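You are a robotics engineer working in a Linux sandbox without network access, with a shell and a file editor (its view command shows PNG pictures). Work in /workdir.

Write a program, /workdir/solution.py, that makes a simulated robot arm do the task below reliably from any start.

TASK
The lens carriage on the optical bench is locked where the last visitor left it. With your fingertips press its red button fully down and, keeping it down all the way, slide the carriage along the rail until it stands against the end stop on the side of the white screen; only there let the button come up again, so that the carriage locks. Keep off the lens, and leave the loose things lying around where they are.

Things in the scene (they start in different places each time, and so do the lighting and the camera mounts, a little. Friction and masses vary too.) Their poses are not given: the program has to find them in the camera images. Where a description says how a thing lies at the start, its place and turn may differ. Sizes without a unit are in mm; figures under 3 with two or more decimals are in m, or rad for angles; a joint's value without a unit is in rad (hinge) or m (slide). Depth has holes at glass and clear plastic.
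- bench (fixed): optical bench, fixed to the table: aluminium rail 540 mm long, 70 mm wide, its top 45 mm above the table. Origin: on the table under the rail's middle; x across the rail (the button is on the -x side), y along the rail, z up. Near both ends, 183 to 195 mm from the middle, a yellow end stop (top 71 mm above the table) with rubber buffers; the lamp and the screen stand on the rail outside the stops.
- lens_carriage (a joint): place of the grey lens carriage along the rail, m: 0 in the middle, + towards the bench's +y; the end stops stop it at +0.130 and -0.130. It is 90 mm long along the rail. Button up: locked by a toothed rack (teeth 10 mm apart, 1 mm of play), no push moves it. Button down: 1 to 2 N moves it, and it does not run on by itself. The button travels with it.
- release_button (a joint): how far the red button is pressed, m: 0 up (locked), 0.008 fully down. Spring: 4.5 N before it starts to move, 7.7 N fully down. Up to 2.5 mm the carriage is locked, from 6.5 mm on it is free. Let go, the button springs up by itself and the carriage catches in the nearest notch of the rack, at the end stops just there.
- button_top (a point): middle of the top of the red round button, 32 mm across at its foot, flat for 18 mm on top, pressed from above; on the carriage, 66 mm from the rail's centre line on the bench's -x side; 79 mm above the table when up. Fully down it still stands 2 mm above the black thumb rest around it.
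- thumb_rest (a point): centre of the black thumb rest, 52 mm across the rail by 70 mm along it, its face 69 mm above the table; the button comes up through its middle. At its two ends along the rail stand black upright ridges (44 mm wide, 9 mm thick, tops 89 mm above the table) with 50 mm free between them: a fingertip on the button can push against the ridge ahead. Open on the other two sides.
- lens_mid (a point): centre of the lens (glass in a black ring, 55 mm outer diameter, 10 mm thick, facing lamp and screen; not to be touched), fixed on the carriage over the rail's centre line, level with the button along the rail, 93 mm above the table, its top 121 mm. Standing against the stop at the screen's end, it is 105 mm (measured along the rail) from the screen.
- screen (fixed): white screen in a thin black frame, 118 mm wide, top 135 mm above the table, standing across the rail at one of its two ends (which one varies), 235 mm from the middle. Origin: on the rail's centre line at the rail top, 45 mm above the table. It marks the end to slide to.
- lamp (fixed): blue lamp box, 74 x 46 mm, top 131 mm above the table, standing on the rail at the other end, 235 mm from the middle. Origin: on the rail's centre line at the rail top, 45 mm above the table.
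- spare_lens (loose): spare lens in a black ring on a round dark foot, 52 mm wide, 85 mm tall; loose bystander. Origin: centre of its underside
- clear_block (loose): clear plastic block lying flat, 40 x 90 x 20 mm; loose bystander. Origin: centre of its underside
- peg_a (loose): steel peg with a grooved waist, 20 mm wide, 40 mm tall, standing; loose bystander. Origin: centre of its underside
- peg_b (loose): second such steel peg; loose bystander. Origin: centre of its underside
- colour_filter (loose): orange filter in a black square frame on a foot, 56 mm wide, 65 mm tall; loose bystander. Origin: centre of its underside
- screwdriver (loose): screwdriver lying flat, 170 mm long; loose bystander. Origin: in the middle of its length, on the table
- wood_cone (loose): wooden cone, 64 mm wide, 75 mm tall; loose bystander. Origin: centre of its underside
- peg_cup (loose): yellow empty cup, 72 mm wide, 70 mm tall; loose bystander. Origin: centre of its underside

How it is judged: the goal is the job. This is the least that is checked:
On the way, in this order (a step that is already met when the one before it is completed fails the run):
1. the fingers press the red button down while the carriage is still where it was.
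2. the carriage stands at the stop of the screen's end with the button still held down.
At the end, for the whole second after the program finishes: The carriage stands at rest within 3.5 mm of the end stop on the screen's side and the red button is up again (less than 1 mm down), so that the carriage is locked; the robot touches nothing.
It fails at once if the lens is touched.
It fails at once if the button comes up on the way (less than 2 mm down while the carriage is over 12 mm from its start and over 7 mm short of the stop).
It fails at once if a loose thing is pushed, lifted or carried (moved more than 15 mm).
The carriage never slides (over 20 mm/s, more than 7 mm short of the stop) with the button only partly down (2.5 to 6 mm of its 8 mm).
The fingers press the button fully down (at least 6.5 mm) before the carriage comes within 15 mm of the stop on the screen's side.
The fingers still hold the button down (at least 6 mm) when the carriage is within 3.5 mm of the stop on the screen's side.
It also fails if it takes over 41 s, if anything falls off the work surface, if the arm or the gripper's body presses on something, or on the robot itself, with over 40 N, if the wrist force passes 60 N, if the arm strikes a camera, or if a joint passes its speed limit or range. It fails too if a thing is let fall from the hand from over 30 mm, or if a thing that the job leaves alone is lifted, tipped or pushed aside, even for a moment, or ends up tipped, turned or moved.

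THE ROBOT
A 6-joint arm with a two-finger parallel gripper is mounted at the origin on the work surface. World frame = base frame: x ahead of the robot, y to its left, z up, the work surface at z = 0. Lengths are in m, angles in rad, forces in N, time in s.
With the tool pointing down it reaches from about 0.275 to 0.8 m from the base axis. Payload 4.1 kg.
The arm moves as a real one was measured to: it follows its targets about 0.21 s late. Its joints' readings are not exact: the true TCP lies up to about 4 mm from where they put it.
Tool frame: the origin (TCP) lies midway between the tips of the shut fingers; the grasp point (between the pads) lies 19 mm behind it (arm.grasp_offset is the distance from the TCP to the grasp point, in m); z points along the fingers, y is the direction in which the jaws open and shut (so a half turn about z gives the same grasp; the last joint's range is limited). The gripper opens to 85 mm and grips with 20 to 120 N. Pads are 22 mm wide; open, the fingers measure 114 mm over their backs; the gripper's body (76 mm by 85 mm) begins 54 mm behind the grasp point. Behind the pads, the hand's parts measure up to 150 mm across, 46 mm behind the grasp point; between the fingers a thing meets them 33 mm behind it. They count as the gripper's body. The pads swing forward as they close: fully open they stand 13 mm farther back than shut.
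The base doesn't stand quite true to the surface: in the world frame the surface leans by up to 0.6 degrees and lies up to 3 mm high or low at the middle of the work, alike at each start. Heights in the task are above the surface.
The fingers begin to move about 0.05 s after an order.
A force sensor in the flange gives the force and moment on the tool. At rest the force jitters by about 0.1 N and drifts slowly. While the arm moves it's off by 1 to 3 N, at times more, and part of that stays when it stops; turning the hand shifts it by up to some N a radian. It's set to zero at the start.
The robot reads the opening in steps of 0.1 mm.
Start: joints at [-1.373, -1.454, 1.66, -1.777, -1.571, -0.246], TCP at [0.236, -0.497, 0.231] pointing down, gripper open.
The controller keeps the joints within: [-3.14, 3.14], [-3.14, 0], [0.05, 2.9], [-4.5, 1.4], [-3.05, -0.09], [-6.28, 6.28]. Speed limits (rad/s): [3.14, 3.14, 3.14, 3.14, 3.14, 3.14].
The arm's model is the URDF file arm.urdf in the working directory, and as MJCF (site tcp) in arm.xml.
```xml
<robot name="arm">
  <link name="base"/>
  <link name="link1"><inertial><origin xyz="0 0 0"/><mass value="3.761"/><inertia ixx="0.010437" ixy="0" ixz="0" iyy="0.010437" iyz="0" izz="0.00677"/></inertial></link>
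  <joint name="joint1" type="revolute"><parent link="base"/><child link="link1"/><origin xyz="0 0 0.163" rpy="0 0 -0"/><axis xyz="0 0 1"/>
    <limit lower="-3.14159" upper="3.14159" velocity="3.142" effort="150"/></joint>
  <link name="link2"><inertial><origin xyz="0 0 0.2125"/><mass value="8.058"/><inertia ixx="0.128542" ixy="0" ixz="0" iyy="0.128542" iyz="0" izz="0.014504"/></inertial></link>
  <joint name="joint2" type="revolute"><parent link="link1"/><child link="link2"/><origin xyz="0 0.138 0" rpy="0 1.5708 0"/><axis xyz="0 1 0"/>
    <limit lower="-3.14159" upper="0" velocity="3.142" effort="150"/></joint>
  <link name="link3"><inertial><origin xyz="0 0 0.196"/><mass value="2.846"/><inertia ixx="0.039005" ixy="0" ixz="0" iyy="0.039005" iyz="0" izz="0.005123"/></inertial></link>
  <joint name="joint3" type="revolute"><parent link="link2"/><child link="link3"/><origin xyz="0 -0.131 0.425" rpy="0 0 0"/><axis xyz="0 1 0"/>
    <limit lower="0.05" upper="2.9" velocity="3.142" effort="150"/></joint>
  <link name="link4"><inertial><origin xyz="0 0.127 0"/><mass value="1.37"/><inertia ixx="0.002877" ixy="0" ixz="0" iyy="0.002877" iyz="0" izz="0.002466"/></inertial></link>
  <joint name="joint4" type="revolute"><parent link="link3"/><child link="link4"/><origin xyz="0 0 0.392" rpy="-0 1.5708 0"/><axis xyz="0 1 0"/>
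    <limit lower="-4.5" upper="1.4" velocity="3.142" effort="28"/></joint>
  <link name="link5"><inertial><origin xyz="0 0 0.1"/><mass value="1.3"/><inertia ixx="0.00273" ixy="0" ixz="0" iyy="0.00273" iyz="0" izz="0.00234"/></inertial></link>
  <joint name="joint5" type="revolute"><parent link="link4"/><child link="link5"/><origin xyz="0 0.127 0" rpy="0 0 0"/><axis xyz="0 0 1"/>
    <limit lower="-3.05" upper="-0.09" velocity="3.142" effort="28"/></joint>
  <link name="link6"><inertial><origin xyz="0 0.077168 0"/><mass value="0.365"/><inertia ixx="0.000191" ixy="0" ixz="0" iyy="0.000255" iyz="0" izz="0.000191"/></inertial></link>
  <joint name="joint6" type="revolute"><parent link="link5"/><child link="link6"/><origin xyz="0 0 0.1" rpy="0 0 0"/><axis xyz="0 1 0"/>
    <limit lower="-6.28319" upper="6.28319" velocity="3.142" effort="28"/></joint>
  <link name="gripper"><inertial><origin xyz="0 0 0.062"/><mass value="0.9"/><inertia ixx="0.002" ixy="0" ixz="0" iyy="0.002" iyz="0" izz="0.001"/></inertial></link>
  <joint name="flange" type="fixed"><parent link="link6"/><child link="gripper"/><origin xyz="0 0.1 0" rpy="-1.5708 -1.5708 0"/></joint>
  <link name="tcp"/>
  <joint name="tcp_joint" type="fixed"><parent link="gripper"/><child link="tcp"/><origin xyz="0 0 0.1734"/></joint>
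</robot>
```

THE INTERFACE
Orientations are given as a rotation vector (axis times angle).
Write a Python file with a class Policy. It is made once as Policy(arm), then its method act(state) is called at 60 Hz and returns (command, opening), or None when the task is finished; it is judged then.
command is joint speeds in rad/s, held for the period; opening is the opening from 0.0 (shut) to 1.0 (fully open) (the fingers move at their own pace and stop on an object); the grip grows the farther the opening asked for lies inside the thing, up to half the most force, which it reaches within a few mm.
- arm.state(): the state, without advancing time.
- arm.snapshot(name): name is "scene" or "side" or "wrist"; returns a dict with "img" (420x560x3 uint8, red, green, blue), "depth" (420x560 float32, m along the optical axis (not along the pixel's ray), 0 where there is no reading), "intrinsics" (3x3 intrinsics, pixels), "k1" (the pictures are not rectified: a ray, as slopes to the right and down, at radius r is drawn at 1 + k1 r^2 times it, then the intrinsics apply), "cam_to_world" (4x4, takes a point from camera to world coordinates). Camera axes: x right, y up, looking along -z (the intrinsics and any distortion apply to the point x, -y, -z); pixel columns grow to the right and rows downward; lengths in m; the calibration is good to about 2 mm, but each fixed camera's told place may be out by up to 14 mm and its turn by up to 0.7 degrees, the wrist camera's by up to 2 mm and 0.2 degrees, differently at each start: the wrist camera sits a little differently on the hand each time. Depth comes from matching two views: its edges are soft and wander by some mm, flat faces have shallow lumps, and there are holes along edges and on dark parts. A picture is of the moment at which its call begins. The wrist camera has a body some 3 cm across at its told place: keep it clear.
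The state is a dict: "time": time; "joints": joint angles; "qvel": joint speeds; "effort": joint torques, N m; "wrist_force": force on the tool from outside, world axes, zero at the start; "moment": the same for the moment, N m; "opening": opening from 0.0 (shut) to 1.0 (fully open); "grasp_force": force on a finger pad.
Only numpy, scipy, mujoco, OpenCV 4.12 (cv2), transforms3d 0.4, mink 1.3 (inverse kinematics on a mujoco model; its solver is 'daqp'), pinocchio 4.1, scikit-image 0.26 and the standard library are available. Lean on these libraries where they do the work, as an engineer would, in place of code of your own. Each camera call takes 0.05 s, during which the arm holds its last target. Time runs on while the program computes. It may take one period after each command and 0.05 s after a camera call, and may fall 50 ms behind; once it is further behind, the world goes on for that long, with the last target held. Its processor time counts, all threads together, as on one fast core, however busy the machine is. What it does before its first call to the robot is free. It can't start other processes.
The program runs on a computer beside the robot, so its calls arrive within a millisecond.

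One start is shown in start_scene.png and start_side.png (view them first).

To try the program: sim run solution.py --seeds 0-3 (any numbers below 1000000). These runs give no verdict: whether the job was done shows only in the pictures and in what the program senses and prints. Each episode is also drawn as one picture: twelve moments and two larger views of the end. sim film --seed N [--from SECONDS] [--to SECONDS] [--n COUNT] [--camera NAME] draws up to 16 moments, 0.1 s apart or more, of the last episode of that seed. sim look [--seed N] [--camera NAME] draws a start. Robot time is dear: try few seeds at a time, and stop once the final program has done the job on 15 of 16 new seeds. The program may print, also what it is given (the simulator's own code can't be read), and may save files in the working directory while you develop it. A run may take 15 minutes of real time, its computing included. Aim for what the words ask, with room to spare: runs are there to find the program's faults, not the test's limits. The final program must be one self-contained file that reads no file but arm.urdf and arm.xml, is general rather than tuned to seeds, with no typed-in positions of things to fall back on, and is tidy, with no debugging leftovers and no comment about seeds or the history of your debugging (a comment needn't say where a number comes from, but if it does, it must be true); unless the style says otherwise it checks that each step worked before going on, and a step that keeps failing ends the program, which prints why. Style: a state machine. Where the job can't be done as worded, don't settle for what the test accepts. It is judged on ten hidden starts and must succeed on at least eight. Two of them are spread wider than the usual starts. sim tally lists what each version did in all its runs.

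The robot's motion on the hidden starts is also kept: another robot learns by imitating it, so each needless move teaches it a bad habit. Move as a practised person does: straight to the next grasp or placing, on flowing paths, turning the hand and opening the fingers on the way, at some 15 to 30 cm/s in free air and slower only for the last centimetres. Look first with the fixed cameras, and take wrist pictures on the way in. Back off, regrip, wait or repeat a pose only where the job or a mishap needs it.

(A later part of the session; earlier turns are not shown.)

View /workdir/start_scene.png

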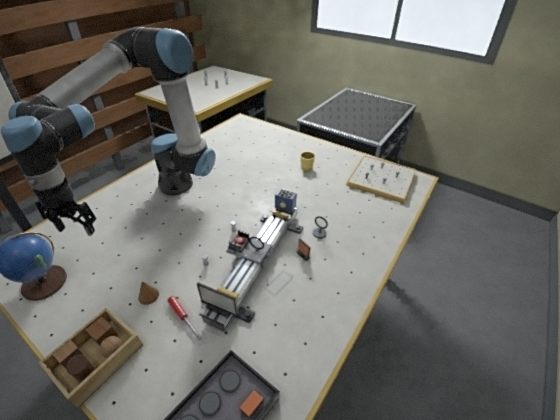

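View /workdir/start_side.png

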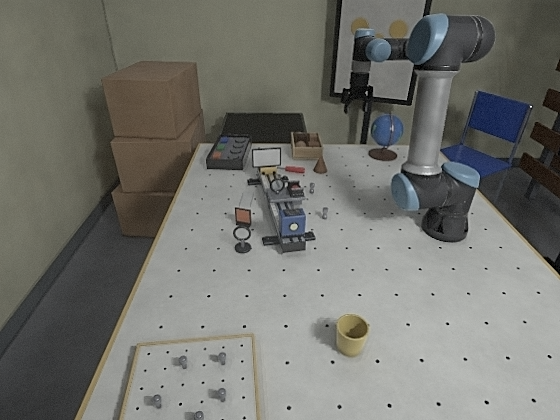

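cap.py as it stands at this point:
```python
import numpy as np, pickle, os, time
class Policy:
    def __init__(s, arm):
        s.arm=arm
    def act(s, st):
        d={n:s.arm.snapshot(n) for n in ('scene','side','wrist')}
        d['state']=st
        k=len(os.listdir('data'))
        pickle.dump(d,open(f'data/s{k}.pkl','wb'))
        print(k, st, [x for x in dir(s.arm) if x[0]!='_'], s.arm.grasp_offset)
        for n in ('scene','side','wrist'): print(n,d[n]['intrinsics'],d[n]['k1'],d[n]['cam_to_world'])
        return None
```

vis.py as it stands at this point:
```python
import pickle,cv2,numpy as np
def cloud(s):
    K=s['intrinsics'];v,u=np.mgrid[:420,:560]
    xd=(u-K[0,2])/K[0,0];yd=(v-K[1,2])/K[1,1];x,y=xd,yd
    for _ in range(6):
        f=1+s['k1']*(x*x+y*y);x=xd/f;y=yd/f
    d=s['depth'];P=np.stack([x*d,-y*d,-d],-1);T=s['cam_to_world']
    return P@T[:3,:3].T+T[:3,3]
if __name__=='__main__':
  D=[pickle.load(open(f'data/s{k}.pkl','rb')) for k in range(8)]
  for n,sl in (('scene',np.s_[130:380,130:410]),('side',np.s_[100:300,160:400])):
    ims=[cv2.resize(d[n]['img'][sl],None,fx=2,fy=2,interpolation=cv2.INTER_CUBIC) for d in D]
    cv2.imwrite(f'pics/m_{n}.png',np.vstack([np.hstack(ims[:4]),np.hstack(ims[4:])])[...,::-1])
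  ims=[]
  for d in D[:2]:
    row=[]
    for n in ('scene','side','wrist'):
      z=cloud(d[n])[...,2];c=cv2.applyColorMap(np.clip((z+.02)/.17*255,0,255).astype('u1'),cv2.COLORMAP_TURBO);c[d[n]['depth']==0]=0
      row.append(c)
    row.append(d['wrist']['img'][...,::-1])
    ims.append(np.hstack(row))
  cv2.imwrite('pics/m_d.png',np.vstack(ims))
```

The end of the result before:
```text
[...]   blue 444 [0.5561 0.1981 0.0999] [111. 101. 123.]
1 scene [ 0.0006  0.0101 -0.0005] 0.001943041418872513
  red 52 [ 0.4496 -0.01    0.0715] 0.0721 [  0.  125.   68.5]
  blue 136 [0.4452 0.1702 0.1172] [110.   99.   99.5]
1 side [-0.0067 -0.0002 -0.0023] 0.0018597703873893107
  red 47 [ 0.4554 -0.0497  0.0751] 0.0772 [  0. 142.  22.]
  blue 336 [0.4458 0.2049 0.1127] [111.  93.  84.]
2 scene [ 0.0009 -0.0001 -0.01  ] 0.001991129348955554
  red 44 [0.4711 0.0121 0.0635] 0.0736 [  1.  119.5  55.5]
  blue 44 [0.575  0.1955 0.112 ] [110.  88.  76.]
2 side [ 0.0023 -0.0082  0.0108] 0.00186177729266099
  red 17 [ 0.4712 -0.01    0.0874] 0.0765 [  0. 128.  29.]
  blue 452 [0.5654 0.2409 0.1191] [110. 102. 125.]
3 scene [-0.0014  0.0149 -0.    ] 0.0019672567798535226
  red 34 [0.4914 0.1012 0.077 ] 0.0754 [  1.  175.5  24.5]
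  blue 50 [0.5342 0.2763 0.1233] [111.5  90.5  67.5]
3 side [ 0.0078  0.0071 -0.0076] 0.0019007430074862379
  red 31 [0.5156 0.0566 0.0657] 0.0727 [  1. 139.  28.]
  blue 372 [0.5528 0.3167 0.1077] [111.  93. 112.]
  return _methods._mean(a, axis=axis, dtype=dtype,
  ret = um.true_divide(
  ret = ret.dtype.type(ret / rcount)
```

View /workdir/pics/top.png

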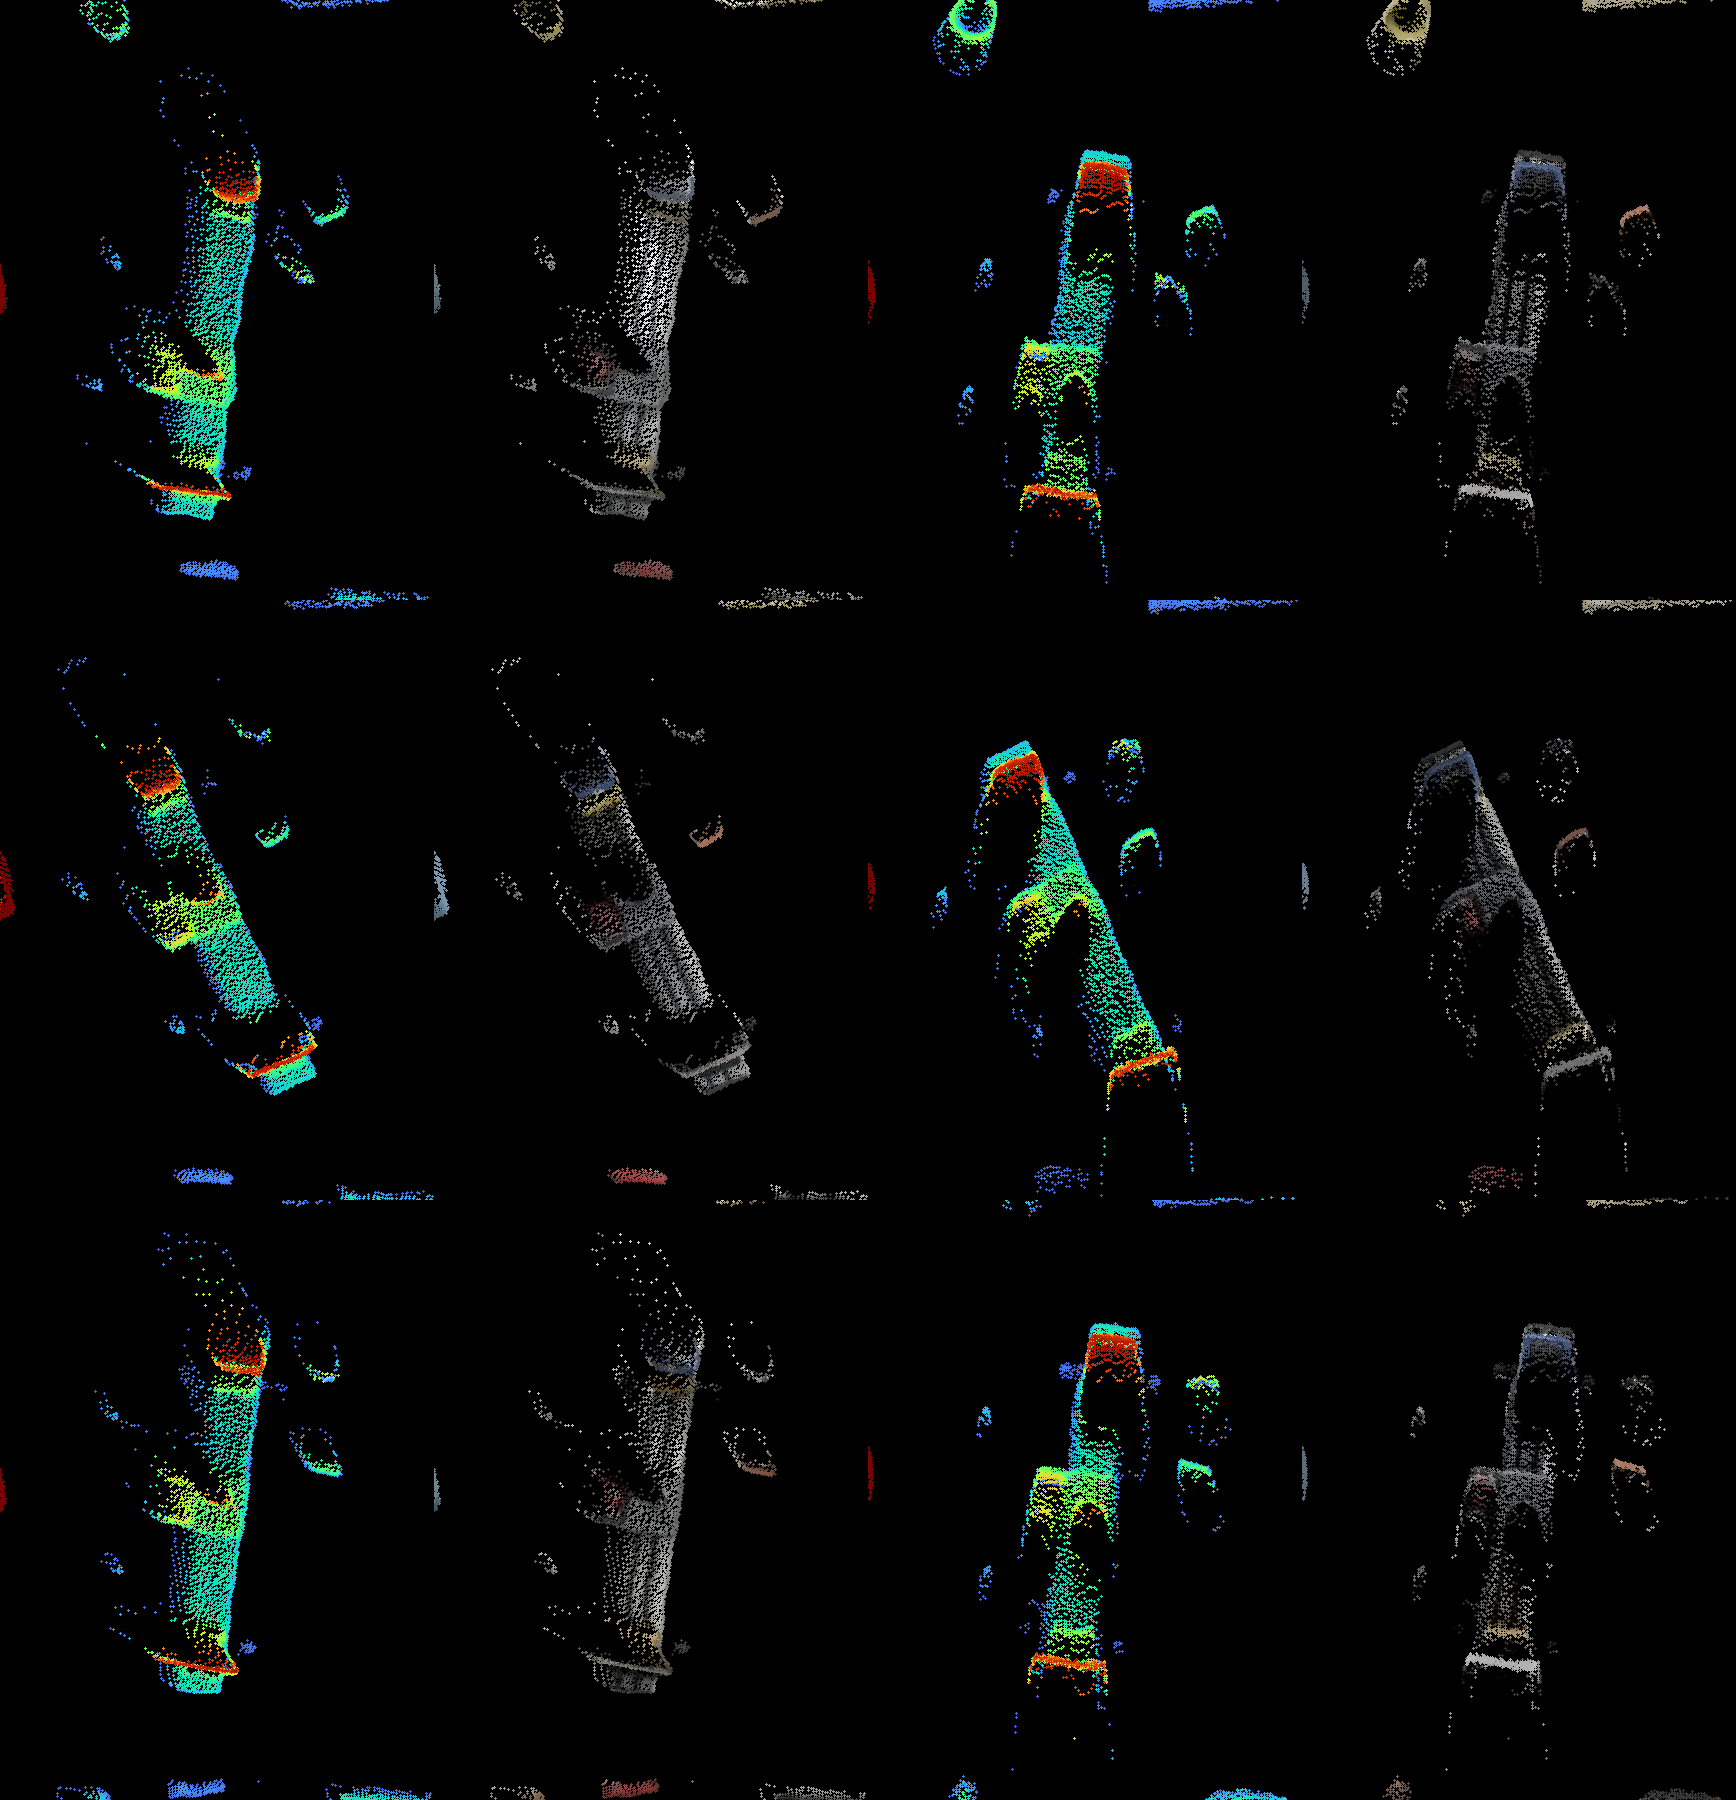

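```bash
cd /workdir; cat > coarse.py <<'E'
import cv2, numpy as np
REACH=(0.22,0.90)
RAIL_LENGTH,RAIL_WIDTH=0.54,0.07
END_OFFSET=.235;BUTTON_OFFSET=.066
def unit(a): return np.array([np.cos(a),np.sin(a)])
def left_of(v): return np.array([-v[1],v[0]])
def pixel_rays(shot,u,v):
    K=shot['intrinsics']
    xd,yd=(u-K[0,2])/K[0,0],(v-K[1,2])/K[1,1]
    x,y=xd,yd
    for _ in range(3):
        f=1+shot['k1']*(x*x+y*y); x,y=xd/f,yd/f
    return np.stack([x,-y,-np.ones_like(x)],-1)@shot['cam_to_world'][:3,:3].T
def table_cloud(shot):
    v,u=np.nonzero((shot['depth']>0)&(shot['depth']<1.8))
    P=shot['cam_to_world'][:3,3]+pixel_rays(shot,u,v)*shot['depth'][v,u,None]
    r=np.hypot(P[:,0],P[:,1])
    k=(r>REACH[0])&(r<REACH[1])&(P[:,0]>0)&(P[:,2]>-.05)&(P[:,2]<.25)
    P,C=P[k],shot['img'][v[k],u[k]].astype(float)
    A=np.c_[P[:,:2],np.ones(len(P))]
    h=P[:,2]-np.median(P[:,2])
    for t in (.02,.01,.005,.004):
        m=np.flatnonzero(abs(h)<t)[::7]
        h=P[:,2]-A@np.linalg.lstsq(A[m],P[m,2],rcond=None)[0]
    C/=np.median(C[m],0)
    k=h>.03
    return np.c_[P[k,:2],h[k]],C[k]
def find_bench(shots):
    cl=[table_cloud(s) for s in shots]
    P,C=np.vstack([c[0] for c in cl]),np.vstack([c[1] for c in cl])
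    cell=.005;n=400
    xy=(np.unique(np.round(P[P[:,2]<.14,:2]/cell),axis=0))*cell
    best=(-1,)
    for a in np.radians(np.arange(0,180,2.)):
        u=unit(a);w=left_of(u)
        g=np.zeros((200,200),'f4')
        ij=np.round(np.c_[xy@u,xy@w]/.01).astype(int)+100
        np.add.at(g,(ij[:,0],ij[:,1]),1)
        box=lambda L,W:cv2.boxFilter(g,-1,(W,L),normalize=False)
        s=2*box(55,7)-.5*box(65,19)
        i,j=np.unravel_index(s.argmax(),s.shape)
        if s[i,j]>best[0]:best=(s[i,j],u,(i-100)*.01*u+(j-100)*.01*w)
    sc,u,c=best
    for _ in range(2):
        a,b=(P[:,:2]-c)@u,(P[:,:2]-c)@left_of(u)
        ends=[(abs(a-s*END_OFFSET)<.05)&(abs(b)<.08)&(P[:,2]>.09)&(P[:,2]<.145) for s in(1,-1)]
        e=[np.percentile(np.c_[a,b][m],[10,90],axis=0).mean(0) for m in ends]
        e=[c+x[0]*u+x[1]*left_of(u) for x in e]
        c=(e[0]+e[1])/2;L=np.linalg.norm(e[0]-e[1]);u=(e[0]-e[1])/L
    ch=C/(C.sum(1,keepdims=True)+.15)
    blue=[np.mean((ch[m,2]-ch[m,0])>.08) for m in ends]
    if blue[0]>blue[1]:u=-u
    a,b=(P[:,:2]-c)@u,(P[:,:2]-c)@left_of(u)
    red=ch[:,0]-ch[:,1:].max(1)
    m=(abs(a)<.16)&(abs(abs(b)-BUTTON_OFFSET)<.035)&(P[:,2]>.06)&(P[:,2]<.1)&(red>.12)&(ch[:,1]-ch[:,2]<.4*red)
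    btn=np.median(P[m,:2],0)
    return dict(c=c,u=u,btn=btn,info=(sc,L,np.round(blue,2),m.sum(),np.median(red[m]),(btn-c)@u,(btn-c)@left_of(u),np.degrees(np.arctan2(u[1],u[0]))))
if __name__=='__main__':
    import pickle,time
    for k in range(8):
        d=pickle.load(open(f'data/s{k}.pkl','rb'))
        for cams in (('scene','side'),('scene',),('side',)):
            t=time.time();r=find_bench([d[n] for n in cams]);print(k,cams[0],len(cams),r['c'].round(3),r['btn'].round(3),*[np.round(x,3) for x in r['info']],round(time.time()-t,2))
E
python3 coarse.py
cat > exp1.py <<'E'
import numpy as np,mujoco,pickle
from scipy.spatial.transform import Rotation as Ro
exec(open('coarse.py').read().split("if __name__")[0])
class Kin:
    def __init__(s):
        s.m=mujoco.MjModel.from_xml_path('arm.xml');s.d=mujoco.MjData(s.m)
    def fk(s,q):
        s.d.qpos[:]=q;mujoco.mj_kinematics(s.m,s.d);mujoco.mj_comPos(s.m,s.d)
        return s.d.site_xpos[0].copy(),s.d.site_xmat[0].reshape(3,3).copy()
    def ik(s,q,p,R):
        q=q.copy();J=np.zeros((6,6))
        for _ in range(2):
            p0,R0=s.fk(q);mujoco.mj_jacSite(s.m,s.d,J[:3],J[3:],0)
            q+=np.linalg.solve(J,np.r_[p-p0,Ro.from_matrix(R@R0.T).as_rotvec()])
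        return q
def mj(x):
    x=min(max(x,0),1);return x**3*(10-15*x+6*x*x)
class Policy:
    def __init__(s,arm): s.arm=arm;s.k=Kin();s.g=s.run();s.log=[];s.shots=[]
    def act(s,st):
        s.st=st
        if not hasattr(s,'q'):s.q=st['joints'].copy()
        r=next(s.g,None)
        if r is None:
            pickle.dump((s.log,s.shots,s.b),open('data/e_%.3f.pkl'%s.b['btn'][1],'wb'));return None
        q=s.k.ik(s.q,*r);v=(q-s.q)*60;s.q=q
        s.log.append(np.r_[st['time'],r[0],s.k.fk(st['joints'])[0],st['wrist_force'],st['opening']])
        return v,0.
    def run(s):
        b=s.b=find_bench([s.arm.snapshot(n) for n in('scene','side')])
        p0,R0=s.k.fk(s.q);print(R0.round(2),b)
        w=left_of(b['u']);w=w*np.sign((b['c']-b['btn'])@w)
        cam=s.arm.snapshot('wrist')['cam_to_world'];off=R0.T@(cam[:3,3]-p0);print(off)
        x=np.r_[w,0]*np.sign(off[0]);z=np.array([0,0,-1.]);R1=np.c_[x,np.cross(z,x),z]
        rv=Ro.from_matrix(R1@R0.T).as_rotvec()
        p1=np.r_[b['btn'],.2]
        for i in range(200):
            f=mj(i/199)
            if i in(110,130,150,170,199):s.shots.append((s.arm.snapshot('wrist'),s.st))
            yield p0+f*(p1-p0),Ro.from_rotvec(f*rv).as_matrix()@R0
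        for z in(.2,.15,.115):
            p0=p1;p1=np.r_[b['btn'],z]
            for i in range(70): yield p0+mj(i/30)*(p1-p0),R1
            s.shots.append((s.arm.snapshot('wrist'),s.st))
E
sim run exp1.py --seeds 0-1; ls data pics
```

```text
0 scene 2 [ 0.523 -0.056] [ 0.45  -0.113] 1795.5 0.471 [0.52 0.  ] 42 0.135 0.066 -0.065 -97.574 0.08
0 scene 1 [ 0.526 -0.06 ] [ 0.45  -0.107] 1506.5 0.458 [0.05 0.  ] 19 0.132 0.057 -0.068 -98.072 0.05
0 side 1 [ 0.521 -0.053] [ 0.449 -0.128] 1016.5 0.48 [0.72 0.  ] 23 0.177 0.084 -0.062 -97.5 0.04
1 scene 2 [ 0.525 -0.028] [ 0.454 -0.021] 1833.0 0.468 [0.75 0.  ] 115 0.186 -0.035 -0.062 -66.691 0.07
1 scene 1 [ 0.53  -0.031] [ 0.453 -0.013] 1303.0 0.461 [0.74 0.  ] 61 0.199 -0.047 -0.063 -66.292 0.05
1 side 1 [ 0.521 -0.026] [ 0.454 -0.034] 1301.0 0.479 [0.76 0.  ] 54 0.167 -0.019 -0.065 -67.147 0.04
2 scene 2 [ 0.533 -0.013] [0.47  0.004] 1807.5 0.47 [0.67 0.  ] 74 0.16 -0.009 -0.065 -97.518 0.07
2 scene 1 [ 0.534 -0.016] [0.471 0.007] 1545.5 0.463 [0.56 0.  ] 47 0.164 -0.015 -0.066 -97.263 0.05
2 side 1 [ 0.533 -0.01 ] [0.469 0.001] 996.5 0.479 [0.72 0.  ] 27 0.153 -0.002 -0.065 -97.687 0.04
3 scene 2 [0.574 0.064] [0.502 0.081] 1592.5 0.473 [0.6 0. ] 101 0.157 -0.025 -0.069 -82.769 0.07
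3 scene 1 [0.562 0.06 ] [0.495 0.092] 1308.0 0.463 [0.44 0.  ] 55 0.164 -0.041 -0.062 -81.814 0.05
3 side 1 [0.581 0.066] [0.515 0.067] 1162.0 0.481 [0.67 0.  ] 46 0.156 -0.01 -0.066 -82.333 0.04
4 scene 2 [ 0.517 -0.081] [ 0.444 -0.033] 1805.5 0.47 [0.  0.3] 25 0.151 0.054 0.069 94.928 0.07
4 scene 1 [ 0.519 -0.086] [nan nan] 1551.0 0.478 [0.   0.09] 0 nan nan nan 95.473 0.05
4 side 1 [ 0.512 -0.074] [ 0.444 -0.033] 948.5 0.458 [0.   0.69] 25 0.151 0.045 0.066 93.492 0.04
5 scene 2 [0.561 0.105] [0.488 0.157] 1724.0 0.471 [0.   0.77] 120 0.176 0.059 0.066 96.066 0.06
5 scene 1 [0.557 0.103] [0.484 0.173] 1229.5 0.483 [0.   0.75] 47 0.178 0.078 0.065 96.331 0.04
5 side 1 [0.563 0.11 ] [0.491 0.148] 1174.5 0.458 [0.  0.8] 73 0.175 0.045 0.067 96.074 0.04
6 scene 2 [ 0.566 -0.016] [ 0.496 -0.019] 1813.5 0.472 [0.52 0.  ] 23 0.129 0.008 -0.069 -94.419 0.07
6 scene 1 [ 0.564 -0.018] [ 0.494 -0.019] 1507.5 0.46 [0.12 0.  ] 16 0.132 0.007 -0.07 -95.013 0.05
6 side 1 [ 0.568 -0.015] [ 0.502 -0.022] 1068.5 0.485 [0.7 0. ] 7 0.124 0.012 -0.065 -93.838 0.04
7 scene 2 [0.524 0.093] [0.464 0.128] 1717.5 0.475 [0.49 0.  ] 27 0.14 -0.031 -0.062 -94.753 0.07
7 scene 1 [0.514 0.097] [0.449 0.136] 1365.5 0.463 [0.1 0. ] 3 0.124 -0.033 -0.068 -94.79 0.05
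7 side 1 [0.527 0.09 ] [0.465 0.127] 1217.5 0.482 [0.62 0.  ] 24 0.144 -0.032 -0.064 -94.479 0.04
seed 0: ran (8.68 s)
  peaks (forces smoothed over 0.04 s; joint_speed as a share of its limit): {'wrist_N': 0.84, 'joint_speed': 0.15}
  printed:
    [[ 0.43 -0.9  -0.  ]
     [-0.9  -0.43  0.  ]
     [-0.    0.   -1.  ]] {'c': array([ 0.52302133, -0.05610145]), 'u': array([-0.13180091, -0.99127621]), 'btn': array([ 0.45035083, -0.11323401]), 'info': (np.float32(1795.5), np.float64(0.47124792423025297), array([0.52, 0.  ]), np.int64(42), np.float64(0.13458770150178978), np.float64(0.0662121805800747), np.float64(-0.06450641328637723), np.float64(-97.57367223030849))}
    [ 0.07596001  0.00561174 -0.1437991 ]
seed 1: ran (8.68 s)
  peaks (forces smoothed over 0.04 s; joint_speed as a share of its limit): {'wrist_N': 1.0, 'joint_speed': 0.2}
  printed:
    [[ 0.43 -0.9  -0.  ]
     [-0.9  -0.43 -0.  ]
     [ 0.    0.   -1.  ]] {'c': array([ 0.52468252, -0.0282082 ]), 'u': array([ 0.39568951, -0.91838435]), 'btn': array([ 0.45363548, -0.0210008 ]), 'info': (np.float32(1833.0), np.float64(0.46840988661913374), array([0.75, 0.  ]), np.int64(115), np.float64(0.18575994285098416), np.float64(-0.03473172734787893), np.float64(-0.062396596404749614), np.float64(-66.69101613297603))}
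    [ 0.07595587  0.0056122  -0.14379005]
seed 0 drawn, picture: /workdir/pics/film_10_0.png
seed 1 drawn, picture: /workdir/pics/film_10_1.png
2 run
data:
e_-0.021.pkl
e_-0.113.pkl
s0.pkl
s1.pkl
s2.pkl
s3.pkl
s4.pkl
s5.pkl
s6.pkl
s7.pkl

pics:
film_10_0.png
film_10_1.png
m_d.png
m_scene.png
m_side.png
top.png
numpy/_core/fromnumeric.py:3860: RuntimeWarning: Mean of empty slice.
  return _methods._mean(a, axis=axis, dtype=dtype,
numpy/_core/_methods.py:136: RuntimeWarning: invalid value encountered in divide
  ret = um.true_divide(
numpy/_core/_methods.py:144: RuntimeWarning: invalid value encountered in scalar divide
  ret = ret.dtype.type(ret / rcount)
```

```bash
cd /workdir; cat > t2.py <<'E'
import pickle,cv2,numpy as np,glob
from vis import cloud
rows=[]
for f in sorted(glob.glob('data/e_*')):
  log,shots,b=pickle.load(open(f,'rb'))
  S=[shots[i][0] for i in (1,3,5,7)]
  rows.append(np.hstack([s['img'][...,::-1] for s in S]))
  r=[]
  for s in S:
      z=cloud(s)[...,2];c=cv2.applyColorMap(np.clip((z+.02)/.17*255,0,255).astype('u1'),cv2.COLORMAP_TURBO);c[s['depth']==0]=0;r.append(c)
  rows.append(np.hstack(r))
  L=np.array(log)
  np.set_printoptions(precision=4,suppress=True,linewidth=150)
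  print(L[::20]);print(L[335:375:2,[0,3,6]])
cv2.imwrite('pics/w.png',np.vstack(rows))
E
python3 t2.py | head -48
```

View /workdir/pics/w.png

View /workdir/pics/film_10_1.png

```text
[[ 0.      0.2362 -0.4967  0.2313  0.2362 -0.4967  0.2313  0.      0.      0.      0.9998]
 [ 0.4833  0.238  -0.4926  0.231   0.2364 -0.4961  0.2313  0.1055  0.0742  0.1096  0.5451]
 [ 0.8167  0.2489 -0.4688  0.2295  0.2411 -0.4859  0.2306 -0.3135  0.3648 -0.4834  0.    ]
 [ 1.15    0.2721 -0.4182  0.2261  0.2564 -0.4531  0.2285 -0.8453 -0.482  -1.4556  0.    ]
 [ 1.4833  0.3059 -0.344   0.2213  0.2838 -0.3942  0.2247  1.9734  1.6372  0.7284  0.    ]
 [ 1.8167  0.3459 -0.2566  0.2155  0.3206 -0.315   0.2195  2.3264  3.9982  1.0388  0.    ]
 [ 2.2     0.3857 -0.1695  0.2098  0.3633 -0.2212  0.2132  3.3902  5.3433 -1.5568  0.    ]
 [ 2.5833  0.4192 -0.0964  0.205   0.4007 -0.1388  0.2077  2.4424  7.1814 -0.1218  0.    ]
 [ 2.9667  0.4417 -0.0471  0.2017  0.4296 -0.0747  0.2035  0.7258  7.1615  0.1939  0.    ]
 [ 3.35    0.452  -0.0246  0.2002  0.4468 -0.0363  0.201   0.4922  6.8635 -0.2521  0.    ]
 [ 3.7333  0.4536 -0.021   0.2     0.453  -0.0224  0.2001  1.2354  8.1665 -0.3293  0.    ]
 [ 4.0667  0.4536 -0.021   0.2     0.4536 -0.0211  0.2     1.5635  8.4155  0.0686  0.    ]
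 [ 4.4     0.4536 -0.021   0.2     0.4536 -0.021   0.2     1.0591  8.0235 -0.009   0.    ]
 [ 4.7333  0.4536 -0.021   0.2     0.4536 -0.021   0.2     1.0737  8.0004 -0.2493  0.    ]
 [ 5.1167  0.4536 -0.021   0.1895  0.4537 -0.021   0.1998  1.2759  8.1721  0.4793  0.    ]
 [ 5.45    0.4536 -0.021   0.15    0.4539 -0.0211  0.1691  1.7019  8.0405 -0.702   0.    ]
 [ 5.7833  0.4536 -0.021   0.15    0.4536 -0.021   0.1511  1.5852  8.1684 -0.0527  0.    ]
 [ 6.1167  0.4536 -0.021   0.15    0.4536 -0.021   0.15    1.1657  8.264   0.3197  0.    ]
 [ 6.5     0.4536 -0.021   0.1223  0.4538 -0.0211  0.1437  1.6846  7.6172  0.4816  0.    ]
 [ 6.8333  0.4536 -0.021   0.115   0.4536 -0.021   0.1186  1.2121  8.487  -0.9701  0.    ]
 [ 7.1667  0.4536 -0.021   0.115   0.4536 -0.021   0.1152  1.462   8.0211  0.2152  0.    ]]
[[6.0333 0.15   0.1501]
 [6.0667 0.15   0.1501]
 [6.1    0.15   0.1501]
 [6.1833 0.15   0.15  ]
 [6.2167 0.1497 0.15  ]
 [6.25   0.1488 0.15  ]
 [6.2833 0.147  0.15  ]
 [6.3167 0.1443 0.1499]
 [6.35   0.1408 0.1497]
 [6.3833 0.1368 0.1492]
 [6.4167 0.1325 0.1483]
 [6.45   0.1282 0.1468]
 [6.4833 0.1242 0.1448]
 [6.5167 0.1207 0.1424]
 [6.55   0.118  0.1396]
 [6.5833 0.1162 0.1364]
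 [6.6167 0.1153 0.1332]
 [6.65   0.115  0.1299]
 [6.6833 0.115  0.1269]
 [6.7167 0.115  0.1243]]
[[ 0.      0.2362 -0.4967  0.2313  0.2362 -0.4967  0.2313  0.      0.      0.      0.9998]
 [ 0.4833  0.238  -0.4934  0.231   0.2364 -0.4962  0.2313  0.0509 -0.5095 -0.392   0.5451]
 [ 0.8167  0.2487 -0.4742  0.2295  0.241  -0.488   0.2306 -1.5103 -0.6186  0.3139  0.    ]
 [ 1.15    0.2715 -0.4334  0.2261  0.256  -0.4615  0.2285 -0.5372 -0.2063 -0.1246  0.    ]
 [ 1.4833  0.3049 -0.3736  0.2213  0.2829 -0.4141  0.2247 -1.8888  0.2658  0.6426  0.    ]
 [ 1.8167  0.3443 -0.3032  0.2155  0.3189 -0.3503  0.2195 -3.8426  0.1431 -1.1177  0.    ]
 [ 2.2     0.3835 -0.233   0.2098  0.361  -0.2746  0.2132 -6.8747 -1.3151  0.167   0.    ]
```

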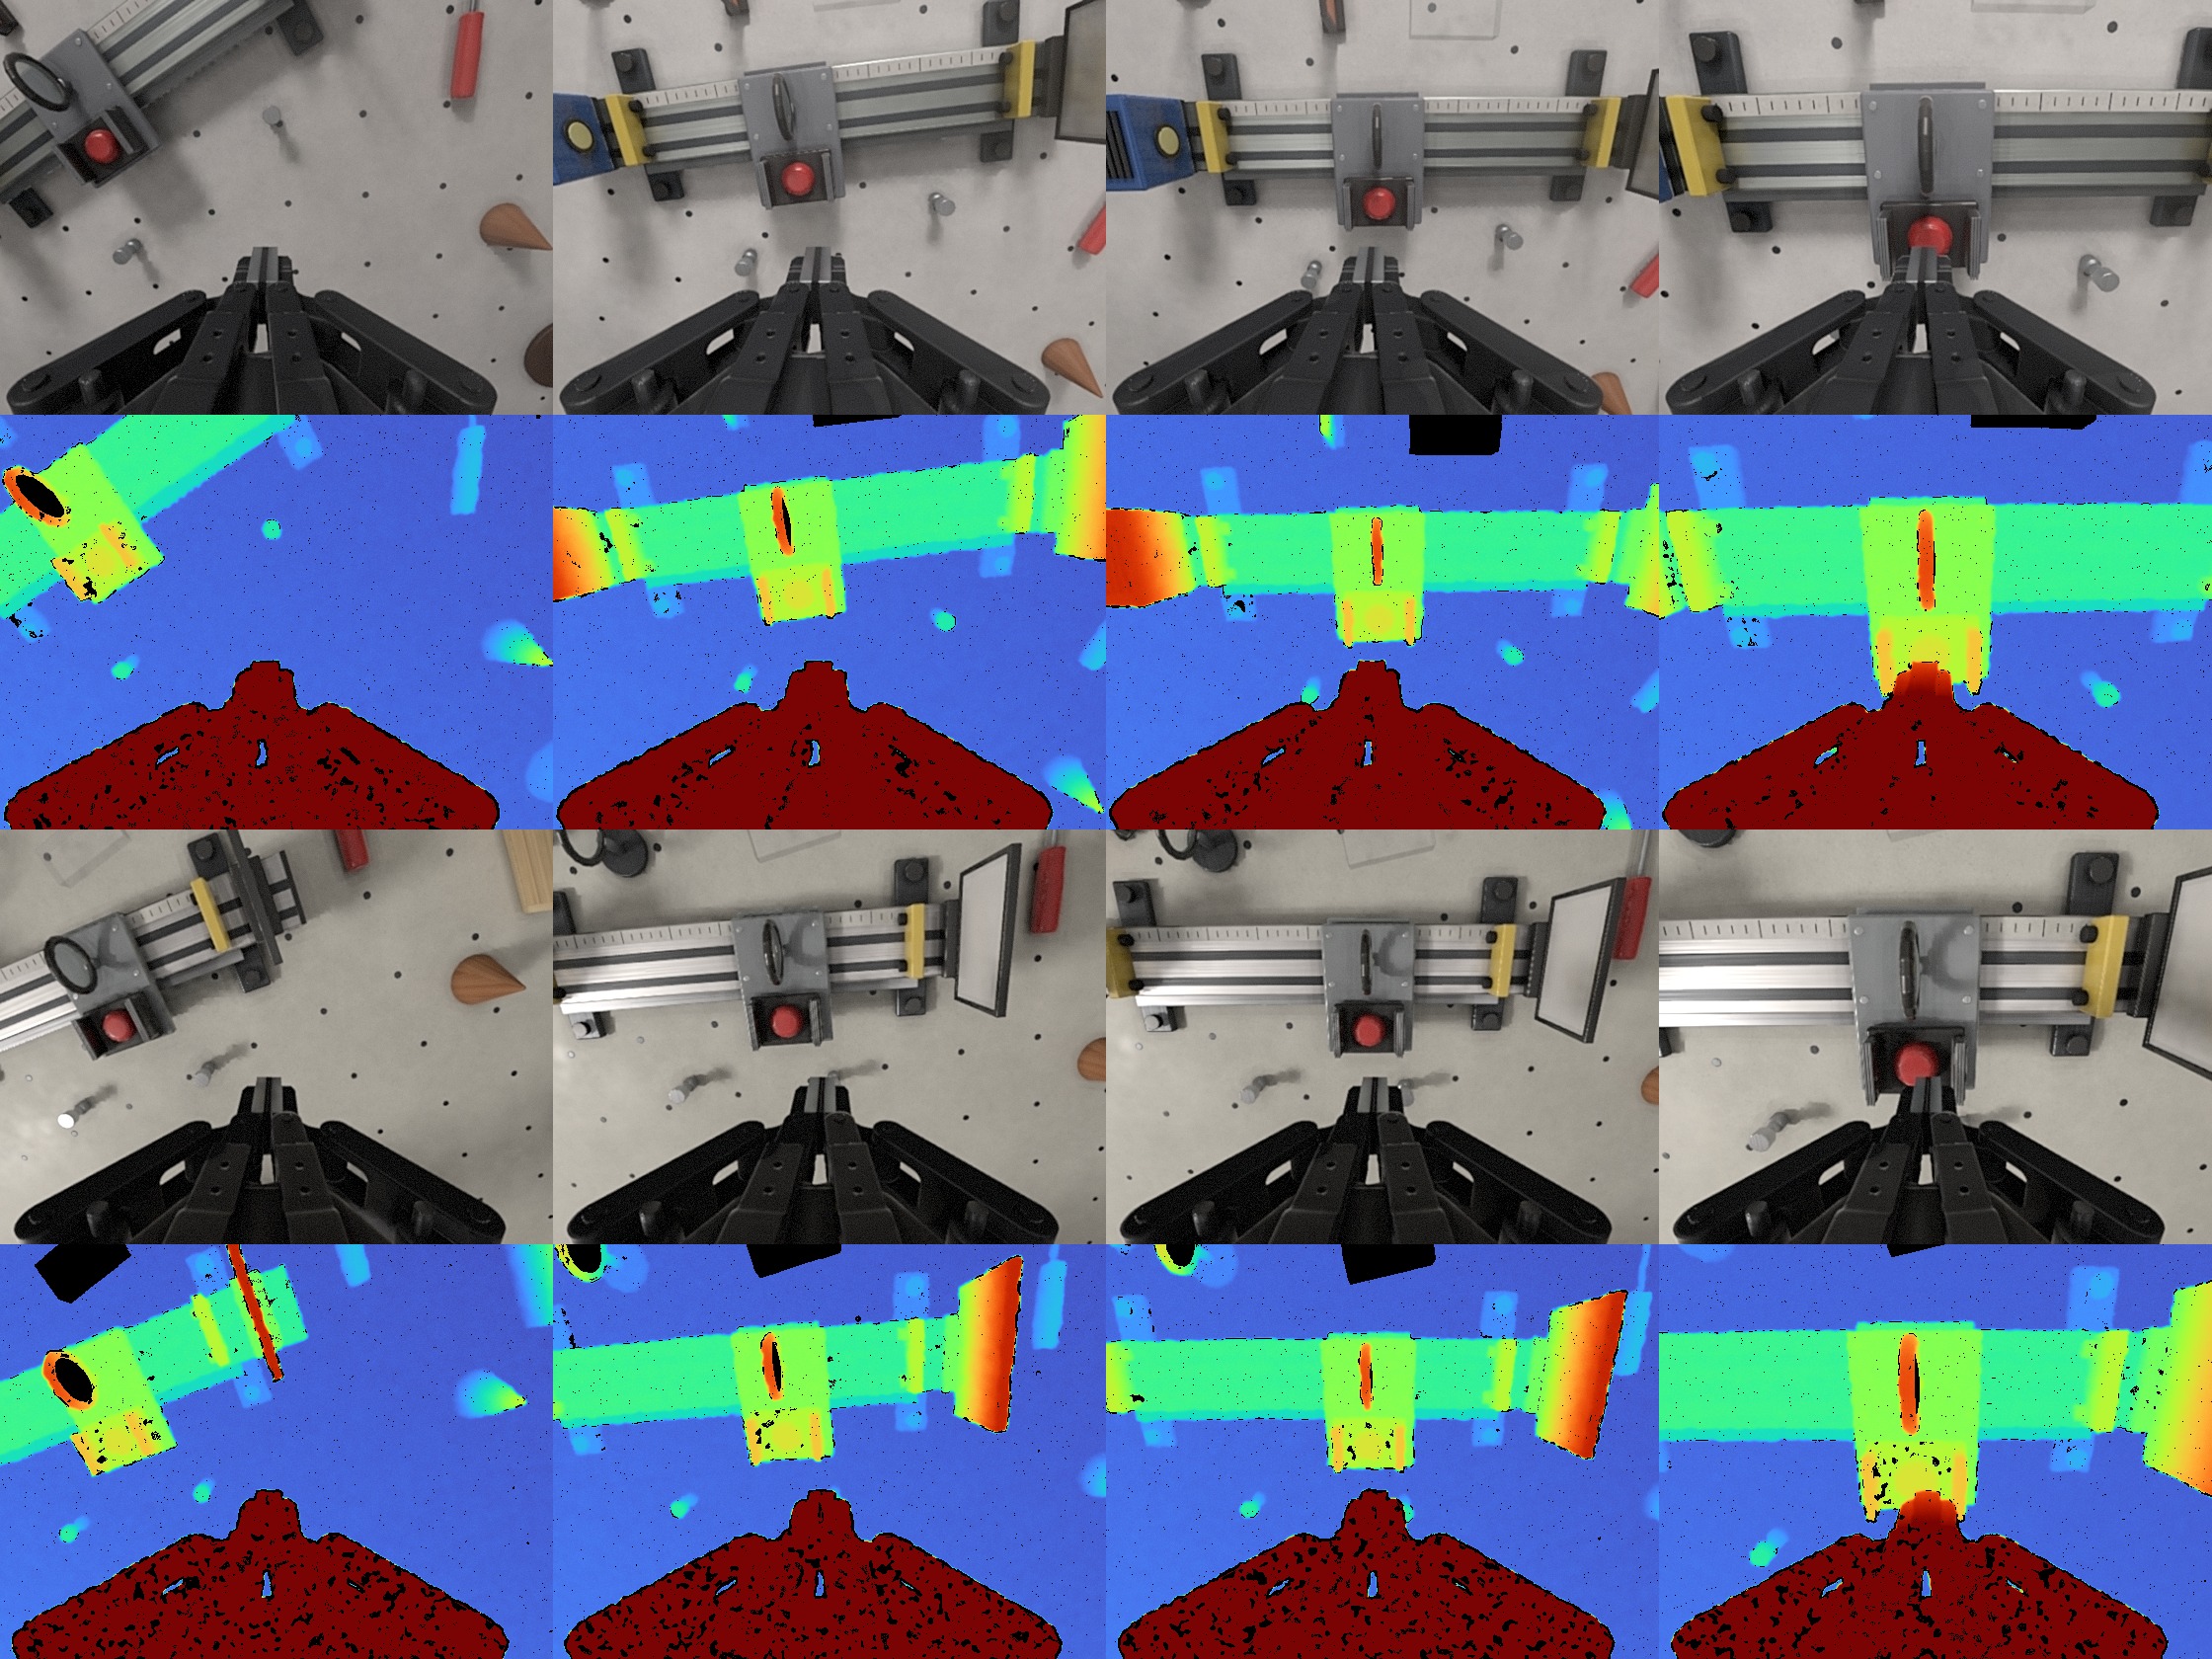

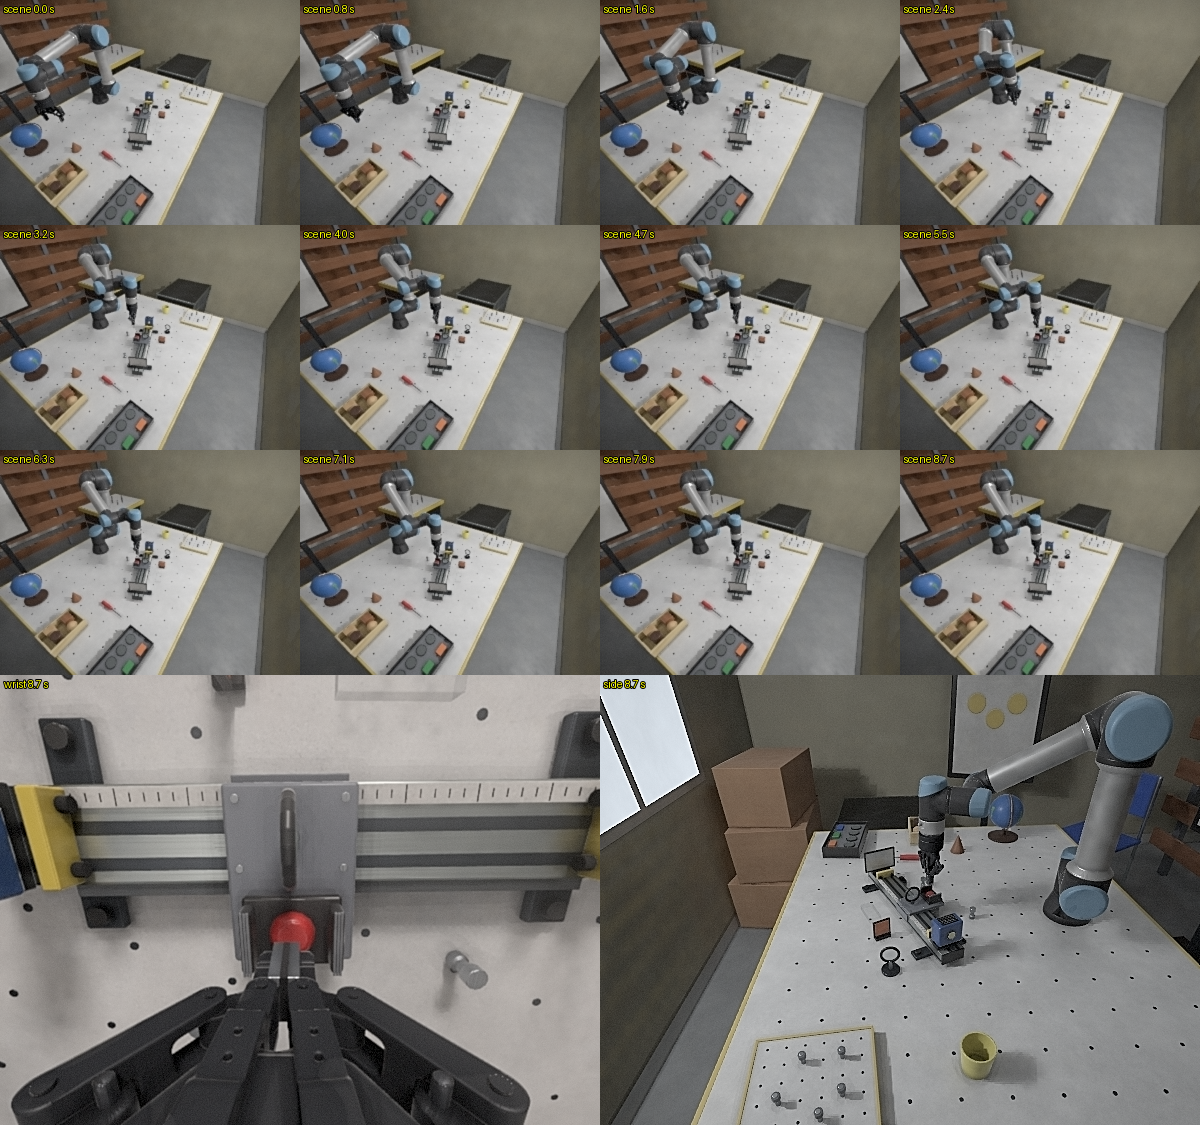

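```bash
cd /workdir; cat > t3.py <<'E'
import pickle,cv2,numpy as np,glob,time
from vis import cloud
from coarse import *
for f in sorted(glob.glob('data/e_*')):
  log,shots,b=pickle.load(open(f,'rb'));print(b['c'],b['btn'],b['info'][-1])
  for s,st in shots:
    t=time.time()
    P=cloud(s);ok=s['depth']>0;v,u=np.mgrid[:420,:560];rays=pixel_rays(s,u,v);o=s['cam_to_world'][:3,3]
    A=np.dstack([P[...,:2]-b['btn'],np.ones(ok.shape)]);h=P[...,2]
    for tol in(.012,.005,.003):
      m=ok&(abs(h)<tol);c=np.linalg.lstsq(A[m],P[m][:,2],rcond=None)[0];h=P[...,2]-A@c
    C=s['img']/np.median(s['img'][m],0);ch=C/(C.sum(2,keepdims=True)+.15)
    def on(m,H):
      r=rays[m];k=(c[2]+H+(o[:2]-b['btn'])@c[:2]-o[2])/(r[:,2]-r[:,:2]@c[:2]);return o+r*k[:,None]
    red=ch[...,0]-ch[...,1:].max(2)
    m=(red>.15)&(np.linalg.norm(P[...,:2]-b['btn'],axis=2)<.05)
    if m.sum()<20: print('none');continue
    B=on(m,.075);bt=B.mean(0)
    top=m&ok&(np.linalg.norm(P[...,:2]-bt[:2],axis=2)<.008)
    a=(P[...,:2]-b['c'])@b['u'];l=(P[...,:2]-b['c'])@left_of(b['u'])
    m=ok&(abs(a)<.17)&(abs(l)<.03)&(abs(h-.044)<.006)
    R=on(m,.045)[:,:2]-b['c'];g=C[m].mean(1);g=g-g.mean();a0=np.arctan2(b['u'][1],b['u'][0]);an=a0+np.radians(np.arange(-3,3,.05));sc=[]
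    for x in an:
      i=((R@left_of(unit(x))+.06)/.001).astype(int);sc.append((np.bincount(i,g)**2/np.maximum(np.bincount(i),1)).sum())
    x=an[np.argmax(sc)];U=unit(x)
    rs=np.linalg.lstsq(np.c_[a[m],l[m],np.ones(m.sum())],P[m][:,2],rcond=None)[0]
    yel=ch[...,:2].min(2)-ch[...,2];out=[]
    for sg in(1,-1):
      m=(yel>.1)&(abs(sg*a-.189)<.03)&(abs(l)<.06)&(h>.04)&(h<.08)
      if m.sum()>20: out.append((m.sum(),np.median(yel[m]).round(2),np.round(sg*(np.percentile(sg*(on(m,.071)[:,:2]-b['c'])@U,98)-.195),4)))
      else: out.append(None)
    print(o.round(3),'plane',c.round(4),(c[:2]@U).round(4),rs[0].round(4),'btn',bt[:2].round(4),np.median(P[top][:,2]).round(4),np.median(h[top]).round(4),np.median(red[top]).round(2),np.degrees(x).round(2),*[np.array(x) for x in out])
E
python3 -c "
import numpy as np;np.set_printoptions(suppress=True);exec(open('t3.py').read())"
```

```text
[ 0.52468252 -0.0282082 ] [ 0.45363548 -0.0210008 ] -66.69101613297603
[ 0.409 -0.306  0.36 ] plane [-0.0064  0.0073  0.001 ] -0.0093 -0.0091 btn [ 0.4466 -0.0222] 0.0799 0.0788 0.35 -65.94 None None
[ 0.456 -0.197  0.354] plane [-0.007   0.006   0.0008] -0.0084 -0.0086 btn [ 0.4475 -0.0245] 0.0798 0.079 0.33 -65.94 None None
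[ 0.491 -0.103  0.349] plane [-0.0074  0.0049  0.0006] -0.0075 -0.0075 btn [ 0.4483 -0.0244] 0.0796 0.0789 0.25 -66.04 [1122.        0.15     -0.0065] [1937.        0.17     -0.0048]
[ 0.513 -0.037  0.346] plane [-0.0074  0.0041  0.0007] -0.0068 -0.0064 btn [ 0.4486 -0.0241] 0.0797 0.079 0.26 -65.99 [1884.        0.15     -0.0057] [1935.        0.17     -0.0054]
[0.525 0.001 0.344] plane [-0.0073  0.0036  0.0009] -0.0063 -0.006 btn [ 0.449  -0.0238] 0.0799 0.079 0.29 -65.99 [1791.        0.15     -0.0051] [1771.        0.16     -0.0053]
[0.526 0.004 0.344] plane [-0.0072  0.0036  0.0009] -0.0062 -0.0059 btn [ 0.4491 -0.0241] 0.0799 0.079 0.29 -65.99 [1799.        0.15     -0.0051] [1768.        0.16     -0.0053]
[0.526 0.004 0.294] plane [-0.0072  0.0036  0.0009] -0.0062 -0.0056 btn [ 0.4489 -0.0237] 0.0799 0.0789 0.31 -65.94 [2449.       0.15    -0.007] [2832.        0.17     -0.0051]
[0.526 0.004 0.259] plane [-0.0072  0.0036  0.0009] -0.0062 -0.0059 btn [ 0.4524 -0.023 ] 0.0797 0.0788 0.31 -65.99 [27.      0.11   -0.0356] [4105.        0.17     -0.0044]
[ 0.52302133 -0.05610145] [ 0.45035083 -0.11323401] -97.57367223030849
[ 0.395 -0.366  0.36 ] plane [-0.0046  0.0091  0.0007] -0.0084 -0.0103 btn [ 0.449  -0.0938] 0.0795 0.0786 0.2 -97.72 [1272.        0.15      0.0026] None
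[ 0.444 -0.283  0.354] plane [-0.0054  0.0085  0.0004] -0.0077 -0.0076 btn [ 0.4481 -0.1004] 0.0796 0.0791 0.21 -97.57 [1100.        0.15     -0.0001] None
[ 0.483 -0.212  0.349] plane [-0.006   0.0078  0.0002] -0.007 -0.0066 btn [ 0.4482 -0.1026] 0.0797 0.0793 0.25 -97.52 [1048.        0.15     -0.0031] None
[ 0.509 -0.161  0.346] plane [-0.0064  0.0073  0.0001] -0.0064 -0.0064 btn [ 0.4484 -0.1033] 0.0793 0.0791 0.28 -97.52 [1250.        0.14     -0.0033] [71.      0.13    0.0236]
[ 0.524 -0.131  0.344] plane [-0.0065  0.007   0.0002] -0.0061 -0.006 btn [ 0.4484 -0.1032] 0.0792 0.079 0.31 -97.42 [1417.        0.14     -0.0031] [1446.        0.16      0.0018]
[ 0.525 -0.129  0.344] plane [-0.0065  0.007   0.0002] -0.006 -0.0058 btn [ 0.4485 -0.1034] 0.0793 0.079 0.31 -97.62 [1416.       0.15    -0.003] [1550.        0.16      0.0014]
[ 0.525 -0.129  0.294] plane [-0.0065  0.0069  0.0003] -0.006 -0.0061 btn [ 0.4488 -0.103 ] 0.0794 0.079 0.31 -97.42 [2303.        0.15     -0.0036] None
[ 0.525 -0.129  0.259] plane [-0.0066  0.007   0.0003] -0.0061 -0.0059 btn [ 0.4502 -0.103 ] 0.0796 0.0792 0.31 -97.47 [3328.        0.15     -0.0046] None
```

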